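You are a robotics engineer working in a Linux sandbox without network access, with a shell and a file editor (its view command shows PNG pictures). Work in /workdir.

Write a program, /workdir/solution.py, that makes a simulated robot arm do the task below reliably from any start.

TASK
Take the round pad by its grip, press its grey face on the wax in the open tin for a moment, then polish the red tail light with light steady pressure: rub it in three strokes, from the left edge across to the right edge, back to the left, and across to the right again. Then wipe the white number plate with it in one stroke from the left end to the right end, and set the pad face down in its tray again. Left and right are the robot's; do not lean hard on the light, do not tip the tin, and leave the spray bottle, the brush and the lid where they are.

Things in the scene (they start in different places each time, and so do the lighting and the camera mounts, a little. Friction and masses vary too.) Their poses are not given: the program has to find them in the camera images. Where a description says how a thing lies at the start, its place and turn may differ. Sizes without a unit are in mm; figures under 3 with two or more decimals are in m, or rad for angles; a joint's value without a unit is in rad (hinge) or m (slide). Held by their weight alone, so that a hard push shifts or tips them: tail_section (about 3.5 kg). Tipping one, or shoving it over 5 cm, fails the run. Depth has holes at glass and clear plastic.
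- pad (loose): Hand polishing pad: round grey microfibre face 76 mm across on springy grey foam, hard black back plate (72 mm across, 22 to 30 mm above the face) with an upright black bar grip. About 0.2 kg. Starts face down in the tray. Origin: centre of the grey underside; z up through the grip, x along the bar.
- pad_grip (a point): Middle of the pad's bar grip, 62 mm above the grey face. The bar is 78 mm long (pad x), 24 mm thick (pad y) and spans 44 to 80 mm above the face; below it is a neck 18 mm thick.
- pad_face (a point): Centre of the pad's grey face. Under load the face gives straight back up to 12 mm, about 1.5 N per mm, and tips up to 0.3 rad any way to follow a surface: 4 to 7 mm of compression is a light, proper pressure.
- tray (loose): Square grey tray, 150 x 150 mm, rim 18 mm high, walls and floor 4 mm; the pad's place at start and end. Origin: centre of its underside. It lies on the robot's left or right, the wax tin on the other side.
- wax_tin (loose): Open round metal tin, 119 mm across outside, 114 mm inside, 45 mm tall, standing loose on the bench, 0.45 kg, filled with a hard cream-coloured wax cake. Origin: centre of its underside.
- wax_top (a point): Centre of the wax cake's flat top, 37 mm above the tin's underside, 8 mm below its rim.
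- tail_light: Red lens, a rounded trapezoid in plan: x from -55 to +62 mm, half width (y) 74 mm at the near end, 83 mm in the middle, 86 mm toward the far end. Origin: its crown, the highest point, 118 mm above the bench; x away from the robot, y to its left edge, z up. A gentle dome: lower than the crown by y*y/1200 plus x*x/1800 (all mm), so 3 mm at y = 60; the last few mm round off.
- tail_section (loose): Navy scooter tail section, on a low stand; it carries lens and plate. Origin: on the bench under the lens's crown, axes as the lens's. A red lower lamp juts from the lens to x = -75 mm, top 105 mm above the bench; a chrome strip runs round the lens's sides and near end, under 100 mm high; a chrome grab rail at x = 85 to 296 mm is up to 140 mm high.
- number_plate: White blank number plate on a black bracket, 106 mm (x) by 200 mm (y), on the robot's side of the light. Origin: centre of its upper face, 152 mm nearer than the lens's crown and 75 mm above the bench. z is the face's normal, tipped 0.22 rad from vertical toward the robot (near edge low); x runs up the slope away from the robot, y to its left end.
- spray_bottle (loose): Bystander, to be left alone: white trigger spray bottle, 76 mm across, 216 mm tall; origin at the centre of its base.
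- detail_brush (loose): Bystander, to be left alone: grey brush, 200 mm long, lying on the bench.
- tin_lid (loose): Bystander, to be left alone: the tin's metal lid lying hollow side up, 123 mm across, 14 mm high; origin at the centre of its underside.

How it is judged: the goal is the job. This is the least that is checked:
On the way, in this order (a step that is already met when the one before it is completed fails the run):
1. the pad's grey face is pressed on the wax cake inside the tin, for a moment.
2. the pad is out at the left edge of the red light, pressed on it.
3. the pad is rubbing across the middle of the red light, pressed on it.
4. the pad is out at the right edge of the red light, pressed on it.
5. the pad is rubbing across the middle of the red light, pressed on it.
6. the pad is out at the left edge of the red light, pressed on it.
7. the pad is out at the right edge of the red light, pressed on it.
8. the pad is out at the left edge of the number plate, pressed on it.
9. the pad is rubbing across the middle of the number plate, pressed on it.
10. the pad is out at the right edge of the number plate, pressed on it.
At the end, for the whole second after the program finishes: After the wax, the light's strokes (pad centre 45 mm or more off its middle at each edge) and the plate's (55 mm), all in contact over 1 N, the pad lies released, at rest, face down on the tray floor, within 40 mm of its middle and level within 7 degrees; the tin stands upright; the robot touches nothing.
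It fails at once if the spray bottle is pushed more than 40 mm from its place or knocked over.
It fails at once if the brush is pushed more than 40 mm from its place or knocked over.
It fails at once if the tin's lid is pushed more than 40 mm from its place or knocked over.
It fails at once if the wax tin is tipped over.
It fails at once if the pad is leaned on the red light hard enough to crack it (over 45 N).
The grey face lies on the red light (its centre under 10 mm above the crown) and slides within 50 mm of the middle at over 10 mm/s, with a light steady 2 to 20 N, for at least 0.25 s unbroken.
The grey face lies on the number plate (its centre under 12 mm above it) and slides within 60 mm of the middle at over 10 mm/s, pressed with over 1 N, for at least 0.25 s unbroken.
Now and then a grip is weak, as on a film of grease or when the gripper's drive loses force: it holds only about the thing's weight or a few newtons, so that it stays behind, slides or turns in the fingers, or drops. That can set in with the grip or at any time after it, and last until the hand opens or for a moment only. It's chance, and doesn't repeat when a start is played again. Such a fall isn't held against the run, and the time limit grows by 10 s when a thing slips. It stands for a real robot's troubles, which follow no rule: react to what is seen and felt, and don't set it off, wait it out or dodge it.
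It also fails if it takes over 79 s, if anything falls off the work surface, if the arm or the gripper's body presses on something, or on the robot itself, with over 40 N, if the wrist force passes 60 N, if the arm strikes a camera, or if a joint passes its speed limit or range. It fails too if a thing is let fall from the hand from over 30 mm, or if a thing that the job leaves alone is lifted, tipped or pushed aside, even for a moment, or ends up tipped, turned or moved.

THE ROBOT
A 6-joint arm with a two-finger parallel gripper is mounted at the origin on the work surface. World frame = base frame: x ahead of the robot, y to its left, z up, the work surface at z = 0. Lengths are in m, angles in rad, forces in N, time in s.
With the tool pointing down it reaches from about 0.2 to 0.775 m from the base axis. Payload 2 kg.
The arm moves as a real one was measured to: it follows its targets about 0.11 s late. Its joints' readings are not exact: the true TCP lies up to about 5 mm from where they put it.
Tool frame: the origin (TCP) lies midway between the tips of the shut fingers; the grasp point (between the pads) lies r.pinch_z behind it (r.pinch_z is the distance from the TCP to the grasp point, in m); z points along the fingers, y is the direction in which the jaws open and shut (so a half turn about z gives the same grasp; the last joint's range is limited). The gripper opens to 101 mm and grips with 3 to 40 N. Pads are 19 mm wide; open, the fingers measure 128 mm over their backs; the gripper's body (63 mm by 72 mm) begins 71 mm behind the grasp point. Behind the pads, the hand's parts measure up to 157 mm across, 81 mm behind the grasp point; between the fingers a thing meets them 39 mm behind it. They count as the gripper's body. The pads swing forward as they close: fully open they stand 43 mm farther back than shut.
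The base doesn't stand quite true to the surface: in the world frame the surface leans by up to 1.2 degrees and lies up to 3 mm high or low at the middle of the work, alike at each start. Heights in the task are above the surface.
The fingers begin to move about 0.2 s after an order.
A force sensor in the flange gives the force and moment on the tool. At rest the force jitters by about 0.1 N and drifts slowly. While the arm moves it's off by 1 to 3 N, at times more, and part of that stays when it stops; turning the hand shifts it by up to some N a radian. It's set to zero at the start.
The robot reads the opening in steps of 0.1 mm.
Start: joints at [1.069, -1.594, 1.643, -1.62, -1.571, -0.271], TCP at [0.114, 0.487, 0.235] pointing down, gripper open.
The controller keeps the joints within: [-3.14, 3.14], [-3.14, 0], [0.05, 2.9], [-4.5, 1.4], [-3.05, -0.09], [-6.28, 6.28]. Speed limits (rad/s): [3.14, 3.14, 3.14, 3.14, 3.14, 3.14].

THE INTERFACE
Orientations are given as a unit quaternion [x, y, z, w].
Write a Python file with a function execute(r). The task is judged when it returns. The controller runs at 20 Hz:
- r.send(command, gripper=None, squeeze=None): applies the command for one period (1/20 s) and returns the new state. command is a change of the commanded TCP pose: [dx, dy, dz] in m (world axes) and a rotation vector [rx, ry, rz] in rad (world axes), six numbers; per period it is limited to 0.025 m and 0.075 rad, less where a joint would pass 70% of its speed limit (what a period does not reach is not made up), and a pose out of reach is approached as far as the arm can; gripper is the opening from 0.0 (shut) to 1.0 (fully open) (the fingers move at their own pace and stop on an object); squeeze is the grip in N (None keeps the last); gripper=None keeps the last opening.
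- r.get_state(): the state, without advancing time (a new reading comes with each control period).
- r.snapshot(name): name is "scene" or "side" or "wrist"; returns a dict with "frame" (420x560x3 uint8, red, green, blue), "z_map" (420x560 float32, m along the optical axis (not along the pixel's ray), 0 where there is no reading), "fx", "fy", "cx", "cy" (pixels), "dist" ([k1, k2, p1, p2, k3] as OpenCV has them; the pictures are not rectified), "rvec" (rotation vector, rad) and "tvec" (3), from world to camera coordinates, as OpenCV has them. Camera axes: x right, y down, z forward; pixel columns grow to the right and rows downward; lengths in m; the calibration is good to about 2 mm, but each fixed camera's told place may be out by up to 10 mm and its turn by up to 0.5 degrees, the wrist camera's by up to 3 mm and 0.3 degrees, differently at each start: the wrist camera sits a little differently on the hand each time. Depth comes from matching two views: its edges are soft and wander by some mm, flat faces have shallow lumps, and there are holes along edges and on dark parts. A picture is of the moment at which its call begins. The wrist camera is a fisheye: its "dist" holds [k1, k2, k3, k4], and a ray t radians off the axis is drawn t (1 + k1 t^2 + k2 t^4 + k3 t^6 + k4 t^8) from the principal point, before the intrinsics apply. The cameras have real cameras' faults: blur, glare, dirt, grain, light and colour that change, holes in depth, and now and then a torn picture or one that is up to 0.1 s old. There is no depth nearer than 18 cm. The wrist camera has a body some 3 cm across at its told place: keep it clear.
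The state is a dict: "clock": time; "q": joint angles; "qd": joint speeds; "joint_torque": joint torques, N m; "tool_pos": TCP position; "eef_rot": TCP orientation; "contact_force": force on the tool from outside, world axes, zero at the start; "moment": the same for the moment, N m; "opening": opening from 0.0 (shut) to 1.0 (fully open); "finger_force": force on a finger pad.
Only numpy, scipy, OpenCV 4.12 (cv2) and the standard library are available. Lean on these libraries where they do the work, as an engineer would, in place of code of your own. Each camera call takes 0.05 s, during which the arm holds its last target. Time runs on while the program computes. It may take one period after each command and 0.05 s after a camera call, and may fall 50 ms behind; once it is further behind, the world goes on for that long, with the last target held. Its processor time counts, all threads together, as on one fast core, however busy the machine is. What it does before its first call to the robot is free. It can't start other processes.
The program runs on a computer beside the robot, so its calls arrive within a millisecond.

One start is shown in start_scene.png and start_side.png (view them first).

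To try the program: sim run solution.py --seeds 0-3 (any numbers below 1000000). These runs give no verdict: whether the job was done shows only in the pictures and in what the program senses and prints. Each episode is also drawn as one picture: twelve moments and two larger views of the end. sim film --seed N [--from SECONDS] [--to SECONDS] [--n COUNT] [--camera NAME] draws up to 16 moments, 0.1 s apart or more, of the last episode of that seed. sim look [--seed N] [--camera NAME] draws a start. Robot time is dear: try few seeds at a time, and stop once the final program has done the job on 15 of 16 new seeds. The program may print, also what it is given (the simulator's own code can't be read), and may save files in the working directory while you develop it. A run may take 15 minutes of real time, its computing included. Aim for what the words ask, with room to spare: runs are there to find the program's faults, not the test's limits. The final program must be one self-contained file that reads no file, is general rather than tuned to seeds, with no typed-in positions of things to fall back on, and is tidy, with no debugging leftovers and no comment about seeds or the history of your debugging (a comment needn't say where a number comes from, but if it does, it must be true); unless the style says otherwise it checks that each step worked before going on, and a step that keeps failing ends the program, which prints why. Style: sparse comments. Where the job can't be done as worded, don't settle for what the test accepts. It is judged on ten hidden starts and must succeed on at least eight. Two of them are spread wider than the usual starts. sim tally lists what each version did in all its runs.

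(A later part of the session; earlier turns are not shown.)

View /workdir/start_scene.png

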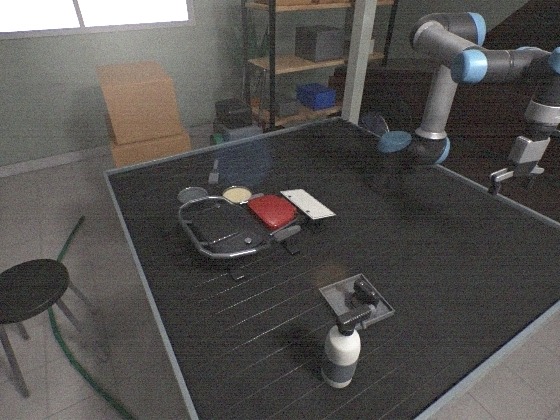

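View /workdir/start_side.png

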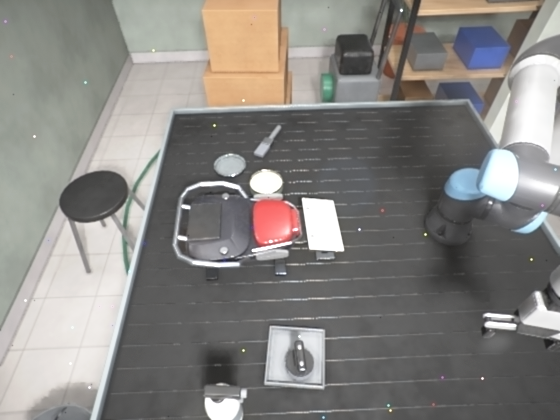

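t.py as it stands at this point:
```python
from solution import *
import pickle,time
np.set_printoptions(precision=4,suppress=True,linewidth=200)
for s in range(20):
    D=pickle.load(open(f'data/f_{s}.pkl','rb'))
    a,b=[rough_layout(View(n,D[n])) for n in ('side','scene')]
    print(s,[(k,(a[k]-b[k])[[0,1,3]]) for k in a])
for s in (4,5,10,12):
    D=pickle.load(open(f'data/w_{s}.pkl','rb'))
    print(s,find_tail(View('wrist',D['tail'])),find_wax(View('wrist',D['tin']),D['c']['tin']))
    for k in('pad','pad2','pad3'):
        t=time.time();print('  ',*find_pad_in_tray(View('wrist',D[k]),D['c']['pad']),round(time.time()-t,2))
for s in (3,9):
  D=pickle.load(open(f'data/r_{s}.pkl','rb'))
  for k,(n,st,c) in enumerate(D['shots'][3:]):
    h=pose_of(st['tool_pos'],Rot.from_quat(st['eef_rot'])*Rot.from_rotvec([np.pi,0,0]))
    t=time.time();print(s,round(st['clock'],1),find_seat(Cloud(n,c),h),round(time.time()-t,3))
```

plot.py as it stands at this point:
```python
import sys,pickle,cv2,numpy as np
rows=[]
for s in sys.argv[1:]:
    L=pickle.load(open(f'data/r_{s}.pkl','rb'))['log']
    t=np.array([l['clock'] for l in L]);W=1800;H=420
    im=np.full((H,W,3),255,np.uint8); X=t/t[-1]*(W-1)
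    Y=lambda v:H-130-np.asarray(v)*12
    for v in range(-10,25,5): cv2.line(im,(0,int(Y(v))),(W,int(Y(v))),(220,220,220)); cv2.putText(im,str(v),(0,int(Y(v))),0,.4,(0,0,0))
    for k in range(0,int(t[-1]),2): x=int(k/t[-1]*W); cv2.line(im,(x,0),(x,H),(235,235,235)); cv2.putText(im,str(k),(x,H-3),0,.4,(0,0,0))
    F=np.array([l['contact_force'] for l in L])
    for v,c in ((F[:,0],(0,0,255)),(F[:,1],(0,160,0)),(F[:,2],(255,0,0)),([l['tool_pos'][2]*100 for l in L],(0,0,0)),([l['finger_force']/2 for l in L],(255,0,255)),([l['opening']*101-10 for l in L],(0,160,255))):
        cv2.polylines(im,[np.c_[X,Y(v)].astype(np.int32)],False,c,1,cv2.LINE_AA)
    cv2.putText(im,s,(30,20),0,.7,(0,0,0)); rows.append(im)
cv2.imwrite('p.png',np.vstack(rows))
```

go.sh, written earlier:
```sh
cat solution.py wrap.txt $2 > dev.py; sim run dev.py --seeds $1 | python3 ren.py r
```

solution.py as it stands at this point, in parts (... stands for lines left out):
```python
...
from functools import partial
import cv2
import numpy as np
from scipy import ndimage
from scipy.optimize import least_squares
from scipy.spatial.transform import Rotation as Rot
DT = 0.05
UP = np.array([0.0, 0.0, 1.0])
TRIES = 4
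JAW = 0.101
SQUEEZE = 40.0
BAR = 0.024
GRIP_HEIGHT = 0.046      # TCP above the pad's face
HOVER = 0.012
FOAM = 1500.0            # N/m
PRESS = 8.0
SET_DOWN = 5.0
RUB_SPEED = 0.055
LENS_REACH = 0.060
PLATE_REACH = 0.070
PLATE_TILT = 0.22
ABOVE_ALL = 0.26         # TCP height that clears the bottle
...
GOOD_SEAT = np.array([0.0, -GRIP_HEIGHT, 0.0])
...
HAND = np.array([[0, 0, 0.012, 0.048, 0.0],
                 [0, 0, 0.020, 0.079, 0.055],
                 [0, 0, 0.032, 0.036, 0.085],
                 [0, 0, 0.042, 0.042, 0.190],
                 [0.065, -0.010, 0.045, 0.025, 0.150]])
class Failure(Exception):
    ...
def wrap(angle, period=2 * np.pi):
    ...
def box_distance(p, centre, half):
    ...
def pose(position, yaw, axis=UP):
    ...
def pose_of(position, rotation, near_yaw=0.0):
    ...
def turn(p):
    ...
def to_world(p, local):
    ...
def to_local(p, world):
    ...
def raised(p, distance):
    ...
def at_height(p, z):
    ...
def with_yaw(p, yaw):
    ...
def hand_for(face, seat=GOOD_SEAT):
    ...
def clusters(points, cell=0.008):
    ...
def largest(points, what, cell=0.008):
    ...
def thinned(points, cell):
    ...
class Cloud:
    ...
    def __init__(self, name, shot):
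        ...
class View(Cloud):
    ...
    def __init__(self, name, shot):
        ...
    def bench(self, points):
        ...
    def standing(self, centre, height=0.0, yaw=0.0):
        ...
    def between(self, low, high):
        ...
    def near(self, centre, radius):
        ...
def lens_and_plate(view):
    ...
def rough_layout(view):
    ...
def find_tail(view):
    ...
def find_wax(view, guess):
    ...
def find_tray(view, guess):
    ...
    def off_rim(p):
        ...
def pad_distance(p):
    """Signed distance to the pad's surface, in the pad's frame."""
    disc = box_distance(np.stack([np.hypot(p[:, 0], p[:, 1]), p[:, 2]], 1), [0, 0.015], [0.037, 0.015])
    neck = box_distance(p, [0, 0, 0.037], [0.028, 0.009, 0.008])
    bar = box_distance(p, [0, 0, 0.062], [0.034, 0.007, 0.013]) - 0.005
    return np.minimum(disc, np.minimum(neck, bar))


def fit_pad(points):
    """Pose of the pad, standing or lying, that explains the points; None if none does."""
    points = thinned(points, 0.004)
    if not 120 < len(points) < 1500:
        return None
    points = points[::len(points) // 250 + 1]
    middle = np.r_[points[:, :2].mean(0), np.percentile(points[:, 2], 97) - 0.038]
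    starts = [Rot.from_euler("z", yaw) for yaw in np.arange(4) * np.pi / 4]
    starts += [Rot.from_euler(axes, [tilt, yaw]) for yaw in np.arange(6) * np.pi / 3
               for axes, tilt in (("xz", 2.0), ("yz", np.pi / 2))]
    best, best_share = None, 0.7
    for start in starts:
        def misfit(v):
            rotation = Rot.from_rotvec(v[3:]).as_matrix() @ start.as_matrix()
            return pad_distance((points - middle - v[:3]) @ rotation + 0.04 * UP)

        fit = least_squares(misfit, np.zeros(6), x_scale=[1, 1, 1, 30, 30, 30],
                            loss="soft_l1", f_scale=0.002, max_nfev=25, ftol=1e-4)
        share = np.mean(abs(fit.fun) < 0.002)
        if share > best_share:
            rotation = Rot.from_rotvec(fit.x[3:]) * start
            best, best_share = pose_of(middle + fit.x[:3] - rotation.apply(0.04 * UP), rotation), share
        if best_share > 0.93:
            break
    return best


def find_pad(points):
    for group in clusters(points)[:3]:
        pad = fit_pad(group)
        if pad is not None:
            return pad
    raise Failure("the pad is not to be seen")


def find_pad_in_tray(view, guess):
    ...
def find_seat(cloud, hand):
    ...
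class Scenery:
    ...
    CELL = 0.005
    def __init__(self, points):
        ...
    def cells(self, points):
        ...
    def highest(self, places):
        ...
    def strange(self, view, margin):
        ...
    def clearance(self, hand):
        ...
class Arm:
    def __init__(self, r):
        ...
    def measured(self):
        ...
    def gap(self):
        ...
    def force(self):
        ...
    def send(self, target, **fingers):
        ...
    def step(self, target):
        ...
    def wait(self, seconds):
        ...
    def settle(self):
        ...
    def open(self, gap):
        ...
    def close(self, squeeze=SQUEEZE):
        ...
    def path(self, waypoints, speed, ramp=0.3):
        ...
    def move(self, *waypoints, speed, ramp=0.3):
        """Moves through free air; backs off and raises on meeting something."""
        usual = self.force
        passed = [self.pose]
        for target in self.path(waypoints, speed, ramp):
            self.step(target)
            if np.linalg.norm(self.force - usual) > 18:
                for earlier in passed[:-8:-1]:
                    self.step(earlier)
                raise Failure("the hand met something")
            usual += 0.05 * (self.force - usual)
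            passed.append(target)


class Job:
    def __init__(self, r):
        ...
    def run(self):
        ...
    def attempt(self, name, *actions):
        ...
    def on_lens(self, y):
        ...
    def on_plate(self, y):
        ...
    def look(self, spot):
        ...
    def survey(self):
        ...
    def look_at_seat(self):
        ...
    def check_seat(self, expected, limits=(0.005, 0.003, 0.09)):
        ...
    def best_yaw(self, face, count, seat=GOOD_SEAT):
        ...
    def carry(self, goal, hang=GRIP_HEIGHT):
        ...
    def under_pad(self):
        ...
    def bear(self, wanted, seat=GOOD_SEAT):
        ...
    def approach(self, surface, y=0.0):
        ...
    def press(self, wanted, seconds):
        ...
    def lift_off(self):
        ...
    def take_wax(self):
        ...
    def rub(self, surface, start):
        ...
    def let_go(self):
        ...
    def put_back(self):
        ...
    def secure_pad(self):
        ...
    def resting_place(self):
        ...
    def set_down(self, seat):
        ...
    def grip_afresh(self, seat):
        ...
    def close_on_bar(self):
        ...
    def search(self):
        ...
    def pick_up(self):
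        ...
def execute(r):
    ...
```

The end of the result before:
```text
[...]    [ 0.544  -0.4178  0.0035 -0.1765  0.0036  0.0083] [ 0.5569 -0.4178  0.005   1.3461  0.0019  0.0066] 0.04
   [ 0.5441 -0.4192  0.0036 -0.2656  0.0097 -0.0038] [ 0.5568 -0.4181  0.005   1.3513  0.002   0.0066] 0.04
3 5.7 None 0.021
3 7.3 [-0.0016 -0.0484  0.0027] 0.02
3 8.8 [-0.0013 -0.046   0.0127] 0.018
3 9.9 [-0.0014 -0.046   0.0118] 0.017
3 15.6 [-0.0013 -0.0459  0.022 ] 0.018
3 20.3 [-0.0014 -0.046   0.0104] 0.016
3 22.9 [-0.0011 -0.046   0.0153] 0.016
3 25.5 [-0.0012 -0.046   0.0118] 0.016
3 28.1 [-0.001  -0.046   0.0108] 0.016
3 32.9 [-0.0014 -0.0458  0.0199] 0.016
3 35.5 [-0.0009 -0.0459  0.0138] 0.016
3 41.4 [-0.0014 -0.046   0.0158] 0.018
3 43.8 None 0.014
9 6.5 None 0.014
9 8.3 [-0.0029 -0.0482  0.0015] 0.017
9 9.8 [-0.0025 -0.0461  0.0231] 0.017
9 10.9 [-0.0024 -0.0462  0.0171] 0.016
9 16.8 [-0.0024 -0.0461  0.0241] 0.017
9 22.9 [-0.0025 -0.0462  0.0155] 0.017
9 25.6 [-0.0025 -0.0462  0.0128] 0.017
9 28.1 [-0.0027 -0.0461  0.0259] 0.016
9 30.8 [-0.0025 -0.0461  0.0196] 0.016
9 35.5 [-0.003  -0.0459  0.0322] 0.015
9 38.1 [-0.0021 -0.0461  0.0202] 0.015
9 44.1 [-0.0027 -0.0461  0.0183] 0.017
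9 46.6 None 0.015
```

```bash
cd /workdir; python3 - <<'E'
s=open('solution.py').read()
a=s.index('def fit_pad'); b=s.index('def find_pad(')
s=s[:a]+'''def align_pad(points, middle, rotation):
    """Slides the pad's model onto the points; also returns the share of them that it explains."""
    start = rotation.as_matrix()

    def misfit(v):
        return pad_distance((points - middle - v[:3]) @ Rot.from_rotvec(v[3:]).as_matrix() @ start + 0.04 * UP)

    fit = least_squares(misfit, np.zeros(6), x_scale=[1, 1, 1, 30, 30, 30],
                        loss="soft_l1", f_scale=0.002, max_nfev=25, ftol=1e-4)
    return np.mean(abs(fit.fun) < 0.0025), middle + fit.x[:3], Rot.from_rotvec(fit.x[3:]) * rotation


def fit_pad(points):
    """Pose of the pad, standing or lying, that explains the points; None if none does."""
    few = thinned(points, 0.004)
    if not 120 < len(few) < 1500:
        return None
    few = few[::len(few) // 300 + 1]
    middle = np.r_[few[:, :2].mean(0), np.percentile(few[:, 2], 97) - 0.038]
    starts = [Rot.from_euler("z", yaw) for yaw in np.arange(4) * np.pi / 4]
    starts += [Rot.from_euler(axes, [tilt, yaw]) for yaw in np.arange(6) * np.pi / 3
               for axes, tilt in (("xz", 2.0), ("yz", np.pi / 2))]
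    fits = []
    for start in starts:
        fits.append(align_pad(few, middle, start))
        if fits[-1][0] > 0.92:
            break
    share, middle, rotation = align_pad(thinned(points, 0.0015), *max(fits, key=lambda fit: fit[0])[1:])
    return pose_of(middle - rotation.apply(0.04 * UP), rotation) if share > 0.72 else None


'''+s[b:]
open('solution.py','w').write(s)
E
OMP_NUM_THREADS=1 python3 t.py | sed -n 21,36p; sh go.sh 0,2,6,12; python3 plot.py 0 2 6 12
```

View /workdir/p.png

```text
4 [ 0.6393 -0.0721  0.1118 -0.1709 -0.0021  0.0101] [ 0.4592  0.2529  0.0297  0.     -0.006   0.0114]
   [ 0.5904 -0.3135 -0.0015 -1.0173 -0.0011  0.0093] [ 0.5923 -0.3209 -0.0001  1.3836  0.001   0.0078] 0.08
   [ 0.5912 -0.3136 -0.0016 -1.013  -0.0003  0.0059] [ 0.5932 -0.3212 -0.0002  1.3883  0.0009  0.0084] 0.06
   [ 0.591  -0.3139 -0.0016 -1.0097 -0.0016  0.0082] [ 0.5932 -0.3205 -0.0002  1.3903  0.0009  0.0084] 0.06
5 [ 0.6055 -0.0747  0.1135 -0.0815 -0.0039  0.0081] [ 0.4967 -0.3599  0.0348  0.     -0.0005  0.0055]
   [ 0.3588  0.3776 -0.0037 -0.373  -0.0128  0.0047] [ 0.3823  0.3923 -0.0028  1.3064 -0.0101  0.0089] 0.06
   [ 0.3593  0.3784 -0.0039 -0.3672 -0.0063  0.0048] [ 0.3825  0.3923 -0.0029  1.3097 -0.0101  0.0083] 0.08
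   [ 0.3593  0.3784 -0.0039 -0.3726 -0.0061  0.0082] [ 0.3826  0.3921 -0.0029  1.3124 -0.0101  0.0085] 0.07
10 [ 0.6424  0.0079  0.1115 -0.1402 -0.0017  0.0099] [ 0.5229  0.2725  0.0297  0.     -0.0049  0.0097]
   [ 0.3716 -0.387   0.0002 -0.1354  0.0087  0.002 ] [ 0.3683 -0.3826  0.0016  0.2171  0.0032  0.006 ] 0.08
   [ 0.3718 -0.3872  0.0002 -0.156   0.0102  0.0008] [ 0.3689 -0.3834  0.0017  0.2178  0.0033  0.0058] 0.07
   [ 0.372  -0.387   0.0001 -0.154   0.009   0.0024] [ 0.3688 -0.3831  0.0016  0.2189  0.0033  0.0059] 0.07
12 [ 0.6006 -0.0207  0.1163 -0.1283 -0.0017  0.0096] [ 0.5453  0.3685  0.033   0.     -0.0061  0.0099]
   [ 0.5434 -0.4197  0.0038 -0.2568  0.0062  0.0014] [ 0.5566 -0.4169  0.0052  1.3458  0.002   0.0065] 0.08
   [ 0.5437 -0.4191  0.0036 -0.2412  0.008   0.0063] [ 0.5567 -0.4177  0.005   1.3475  0.0019  0.0066] 0.15
   [ 0.5435 -0.4194  0.0037 -0.2586  0.0077  0.0058] [ 0.5569 -0.4178  0.005   1.3556  0.002   0.0066] 0.07
seed 0: ran (46.48 s, 0.12 s of it while the program computed)
  peaks (forces smoothed over 0.04 s; joint_speed as a share of its limit): {'wrist_N': 9.04, 'joint_speed': 0.42}
  printed:
    6.0 s, looking over the bench: found the light, the plate, the tin, the pad and its tray
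    16.4 s, taking wax: pressed with 7.7 N
    24.1 s, first stroke on the light: from +60 to -59 mm with 6.6 to 10.3 N
    27.0 s, second stroke on the light: from -60 to +59 mm with 4.9 to 8.6 N
    29.9 s, third stroke on the light: from +60 to -59 mm with 7.1 to 10.7 N
    37.5 s, wiping the plate: from +70 to -70 mm with 6.3 to 9.2 N
    45.1 s, putting the pad back: 3 mm from the tray's middle, 0.3 degrees from level
seed 2: ran (51.94 s, 0.14 s of it while the program computed)
  peaks (forces smoothed over 0.04 s; joint_speed as a share of its limit): {'wrist_N': 8.9, 'joint_speed': 0.3}
  printed:
    6.4 s, looking over the bench: found the light, the plate, the tin, the pad and its tray
    16.4 s, taking wax: pressed with 6.4 N
    22.8 s, first stroke on the light failed: the pad does not sit right in the fingers
    24.7 s, first stroke on the light failed: the grip gave way
    29.2 s, first stroke on the light: from +60 to -59 mm with 6.4 to 10.4 N
    32.1 s, second stroke on the light: from -60 to +59 mm with 6.1 to 9.5 N
    35.0 s, third stroke on the light: from +60 to -59 mm with 6.3 to 10.3 N
    42.5 s, wiping the plate: from +70 to -70 mm with 6.7 to 9.5 N
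    50.5 s, putting the pad back: 2 mm from the tray's middle, 0.3 degrees from level
seed 6: ran (51.53 s, 0.12 s of it while the program computed)
  peaks (forces smoothed over 0.04 s; joint_speed as a share of its limit): {'wrist_N': 8.85, 'joint_speed': 0.35}
  printed:
    6.8 s, looking over the bench: found the light, the plate, the tin, the pad and its tray
    19.6 s, taking wax: pressed with 7.7 N
    27.9 s, first stroke on the light: from +60 to -59 mm with 5.7 to 11.0 N
    30.8 s, second stroke on the light: from -60 to +59 mm with 5.6 to 9.6 N
    33.7 s, third stroke on the light: from +60 to -59 mm with 6.5 to 10.7 N
    41.5 s, wiping the plate: from +70 to -70 mm with 6.6 to 9.6 N
    50.1 s, putting the pad back: 5 mm from the tray's middle, 0.4 degrees from level
seed 12: ran (48.68 s, 0.13 s of it while the program computed)
  peaks (forces smoothed over 0.04 s; joint_speed as a share of its limit): {'wrist_N': 8.36, 'joint_speed': 0.32}
  printed:
    6.8 s, looking over the bench: found the light, the plate, the tin, the pad and its tray
    17.7 s, taking wax: pressed with 7.4 N
    25.7 s, first stroke on the light: from +60 to -59 mm with 6.5 to 10.5 N
    28.6 s, second stroke on the light: from -60 to +59 mm with 5.4 to 9.4 N
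    31.5 s, third stroke on the light: from +60 to -59 mm with 6.4 to 10.0 N
    39.1 s, wiping the plate: from +70 to -70 mm with 6.7 to 9.7 N
    47.3 s, putting the pad back: 1 mm from the tray's middle, 0.2 degrees from level
seed 0 drawn, picture: /workdir/pics/film_31_0.png
seed 2 drawn, picture: /workdir/pics/film_31_2.png
seed 6 drawn, picture: /workdir/pics/film_31_6.png
seed 12 drawn, picture: /workdir/pics/film_31_12.png
4 run
```

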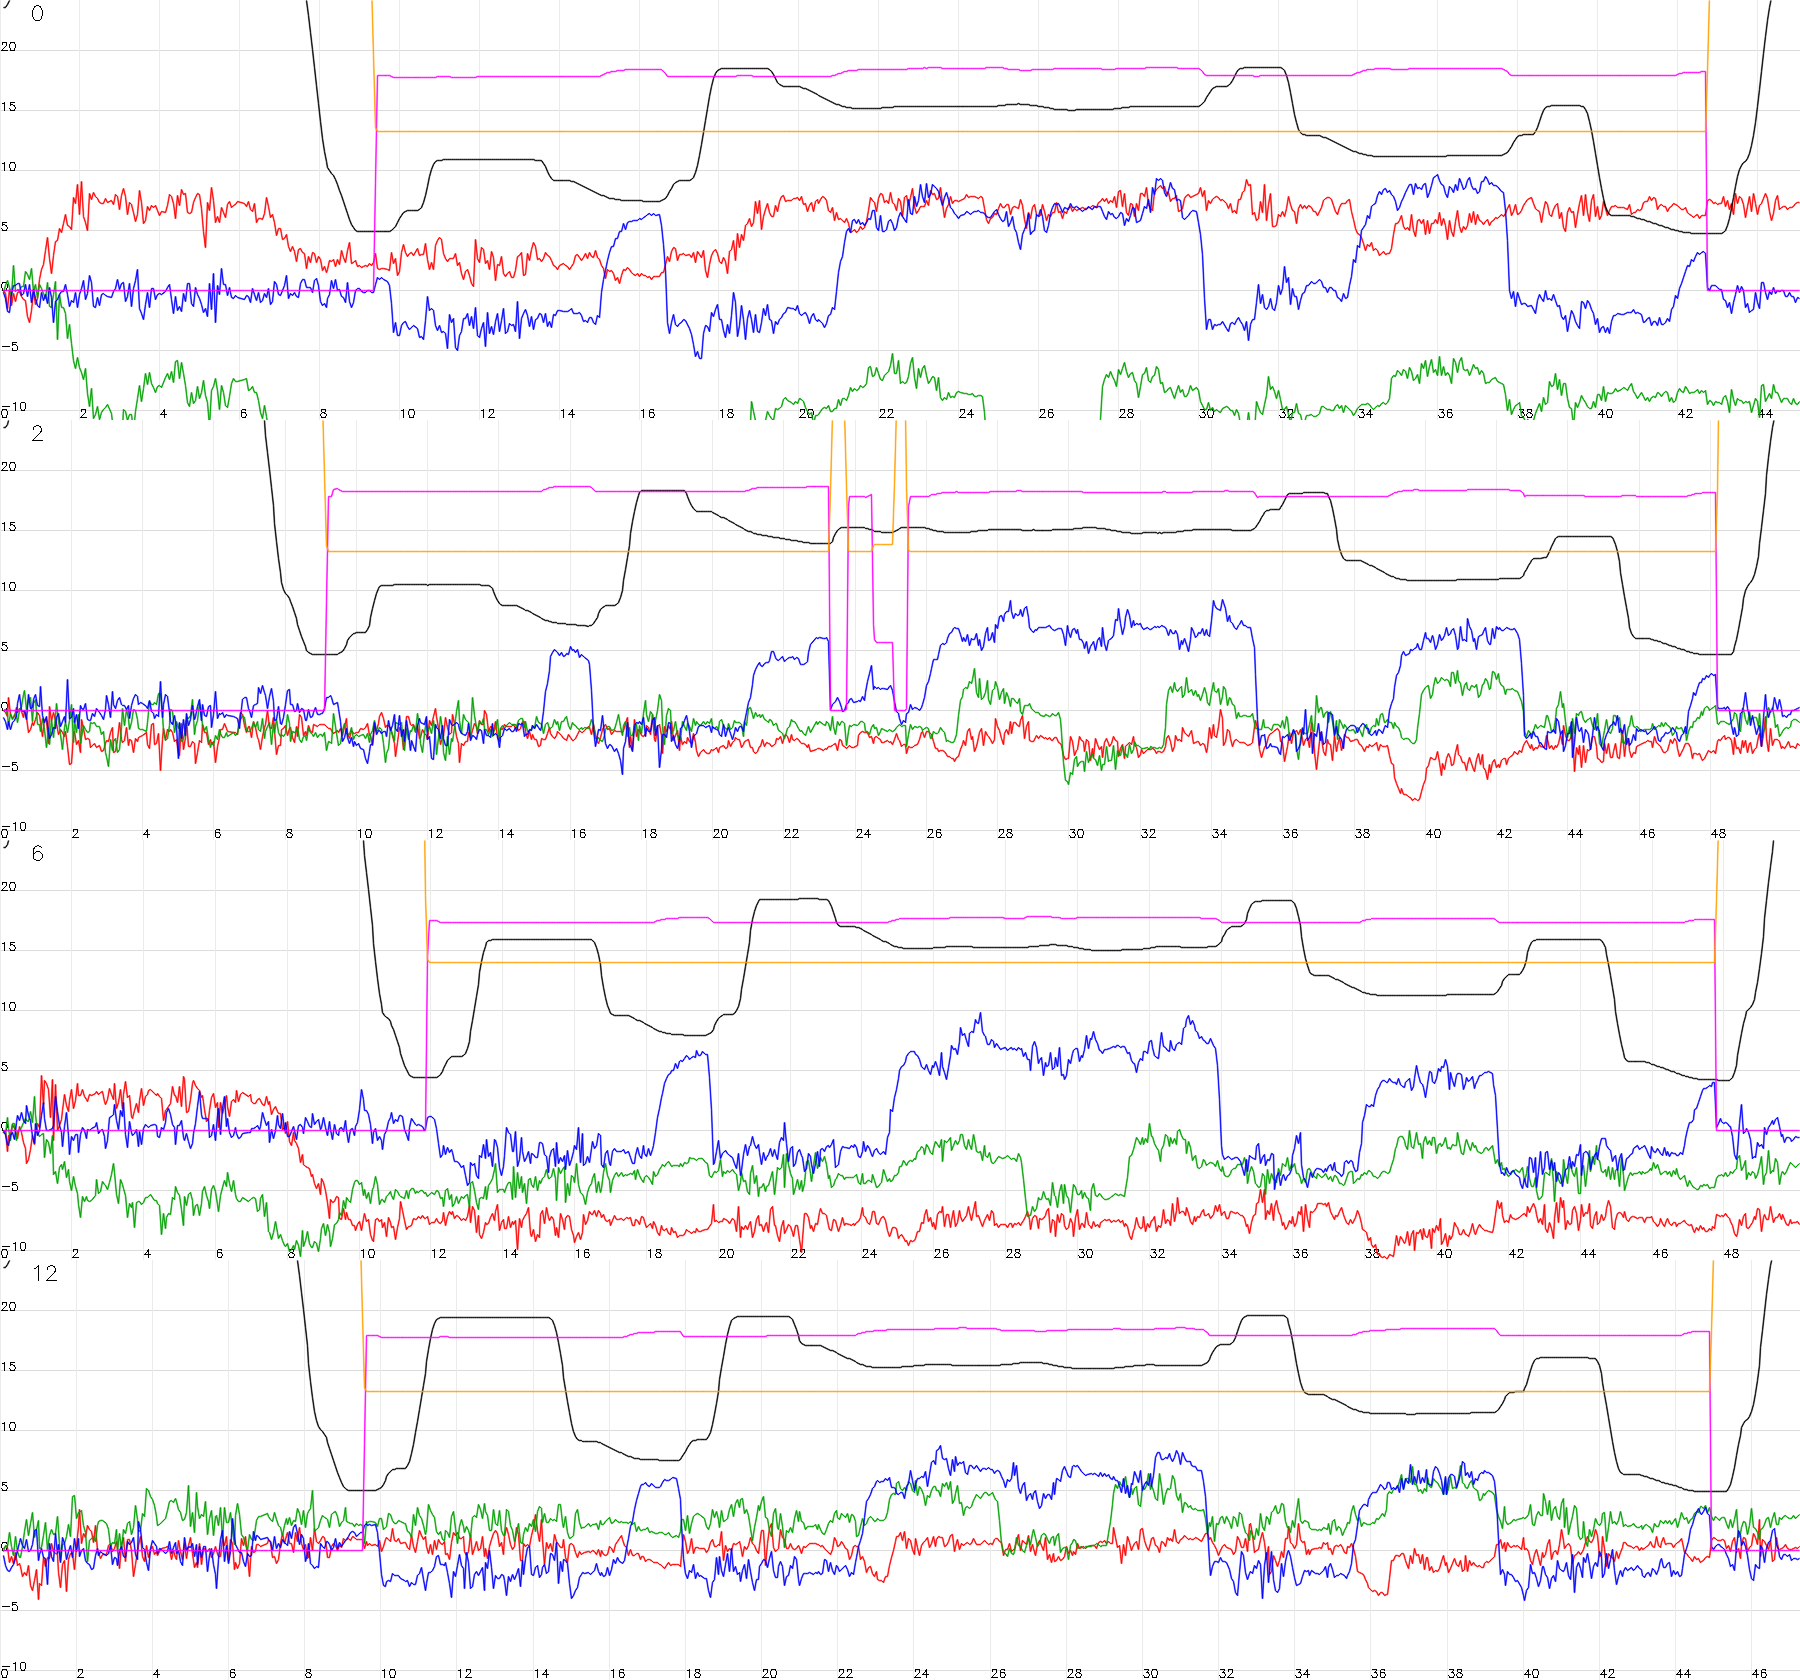

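```bash
cd /workdir; sed -i 's/usual += 0.05 \*/usual += 0.12 */' solution.py
cat > inj1.txt <<'E'
_S=dict(n=0,t=None,k=0,calls=0)
_PLAN={1:1.6,3:1.4,6:1.2}
_carry=Job.carry
def _c(self,*a,**k):
    _S['calls']+=1
    if _S['calls'] in _PLAN: _S['t']=self.arm.state['clock']+_PLAN[_S['calls']]; _S['k']=0
    return _carry(self,*a,**k)
Job.carry=_c
_fp=fit_pad
def fit_pad(p):
    o=_fp(p); print('  fit',len(p),None if o is None else o.round(3)); return o
def _inject(s,k):
    if _S['t'] and s.r.get_state()['clock']>_S['t']:
        _S['k']+=1
        if _S['k']==1: print('  INJECT',round(_S['t'],1)); return dict(gripper=0.252)
        if _S['k']==5: _S['t']=None; return dict(gripper=0.)
    return k
E
sh go.sh 7,8,11 inj1.txt
```

```text
seed 7: ran (34.43 s, 0.53 s of it while the program computed)
  peaks (forces smoothed over 0.04 s; joint_speed as a share of its limit): {'wrist_N': 5.9, 'joint_speed': 0.29}
  printed:
      fit 2687 [ 0.408 -0.351  0.002  0.156 -0.005  0.004]
    6.0 s, looking over the bench: found the light, the plate, the tin, the pad and its tray
    9.6 s, taking wax failed: the grip gave way
      INJECT 15.2
    15.7 s, taking wax failed: the grip gave way
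      fit 2106 [ 0.372  0.009 -0.004  0.216  0.002  0.014]
    26.5 s, taking wax: pressed with 7.1 N
      INJECT 28.6
    29.0 s, first stroke on the light failed: the grip gave way
      fit 3095 [ 0.654  0.218  0.039  3.025 -1.997  0.273]
    30.5 s, first stroke on the light failed: the pad lies on its side [ 0.65388788  0.21812062  0.03949179  3.02525386 -1.99728427  0.27271645]
      fit 2948 [ 0.654  0.218  0.039  3.029 -1.998  0.276]
    31.7 s, first stroke on the light failed: the pad lies on its side [ 0.65396395  0.21800138  0.03946825  3.02859734 -1.99796491  0.27626607]
      fit 2850 [ 0.653  0.218  0.04   3.027 -2.     0.266]
    32.9 s, first stroke on the light failed: the pad lies on its side [ 0.65345387  0.21801181  0.03963265  3.02666928 -2.00022507  0.26601241]
    Stopped: first stroke on the light failed 4 times
seed 8: ran (61.97 s, 0.77 s of it while the program computed)
  peaks (forces smoothed over 0.04 s; joint_speed as a share of its limit): {'wrist_N': 8.07, 'joint_speed': 0.43}
  printed:
      fit 2462 [ 0.463  0.385 -0.002 -0.359 -0.01   0.01 ]
    7.0 s, looking over the bench: found the light, the plate, the tin, the pad and its tray
    11.2 s, taking wax failed: the grip gave way
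      INJECT 12.9
    15.6 s, taking wax failed: the grip gave way
    25.7 s, taking wax: pressed with 7.7 N
      INJECT 27.8
    28.3 s, first stroke on the light failed: the grip gave way
      fit 2144 [ 0.505 -0.138 -0.003 -0.36  -0.002  0.006]
    40.6 s, first stroke on the light: from +60 to -59 mm with 6.4 to 10.2 N
    43.5 s, second stroke on the light: from -60 to +59 mm with 4.8 to 9.8 N
    46.4 s, third stroke on the light: from +60 to -59 mm with 6.3 to 10.7 N
    54.0 s, wiping the plate: from +70 to -70 mm with 6.3 to 9.2 N
      INJECT 56.0
    56.4 s, putting the pad back failed: the grip gave way
      fit 3494 [ 0.513  0.364  0.041 -2.934 -1.727 -0.739]
    58.0 s, putting the pad back failed: the pad lies on its side [ 0.51332597  0.36395859  0.04088573 -2.93406541 -1.72723113 -0.73891296]
      fit 3465 [ 0.513  0.364  0.041 -2.947 -1.728 -0.732]
    59.2 s, putting the pad back failed: the pad lies on its side [ 0.51312982  0.3640405   0.04072807 -2.94695826 -1.72811107 -0.7318258 ]
      fit 3331 [ 0.513  0.364  0.041 -2.945 -1.725 -0.755]
    60.4 s, putting the pad back failed: the pad lies on its side [ 0.51332837  0.36400929  0.04088988 -2.9446971  -1.72450142 -0.75500877]
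    Stopped: putting the pad back failed 4 times
seed 11: ran (58.24 s, 0.39 s of it while the program computed)
  peaks (forces smoothed over 0.04 s; joint_speed as a share of its limit): {'wrist_N': 8.65, 'joint_speed': 0.42}
  printed:
      fit 2457 [ 0.421  0.27  -0.003 -1.461 -0.016  0.007]
    6.0 s, looking over the bench: found the light, the plate, the tin, the pad and its tray
      INJECT 12.4
    12.8 s, taking wax failed: the grip gave way
      fit 2082 [ 0.408  0.111 -0.006  1.544 -0.005  0.015]
    22.8 s, taking wax: pressed with 7.7 N
      INJECT 24.9
    25.3 s, first stroke on the light failed: the grip gave way
      fit 2445 [ 0.453 -0.083  0.063 -1.178 -0.048 -0.239]
    37.2 s, first stroke on the light: from +60 to -59 mm with 6.0 to 9.7 N
    40.1 s, second stroke on the light: from -60 to +59 mm with 6.2 to 9.3 N
    43.0 s, third stroke on the light: from +60 to -59 mm with 6.5 to 10.1 N
    50.5 s, wiping the plate: from +70 to -70 mm with 6.0 to 9.2 N
      INJECT 52.4
    52.9 s, putting the pad back failed: the grip gave way
      fit 3530 [ 0.413  0.255  0.042  2.847 -1.93   0.612]
    54.5 s, putting the pad back failed: the pad lies on its side [ 0.41252626  0.25495657  0.04241781  2.84697997 -1.93025419  0.61237472]
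      fit 3478 [ 0.412  0.255  0.042  2.832 -1.924  0.627]
    55.6 s, putting the pad back failed: the pad lies on its side [ 0.4123518   0.25479624  0.04234904  2.83174642 -1.92439664  0.62699743]
      fit 3579 [ 0.412  0.255  0.043  2.854 -1.938  0.597]
    56.7 s, putting the pad back failed: the pad lies on its side [ 0.4124667   0.25481714  0.04252623  2.85428077 -1.93810216  0.59716397]
    Stopped: putting the pad back failed 4 times
seed 7 drawn, picture: /workdir/pics/film_34_7.png
seed 8 drawn, picture: /workdir/pics/film_34_8.png
seed 11 drawn, picture: /workdir/pics/film_34_11.png
3 run
```

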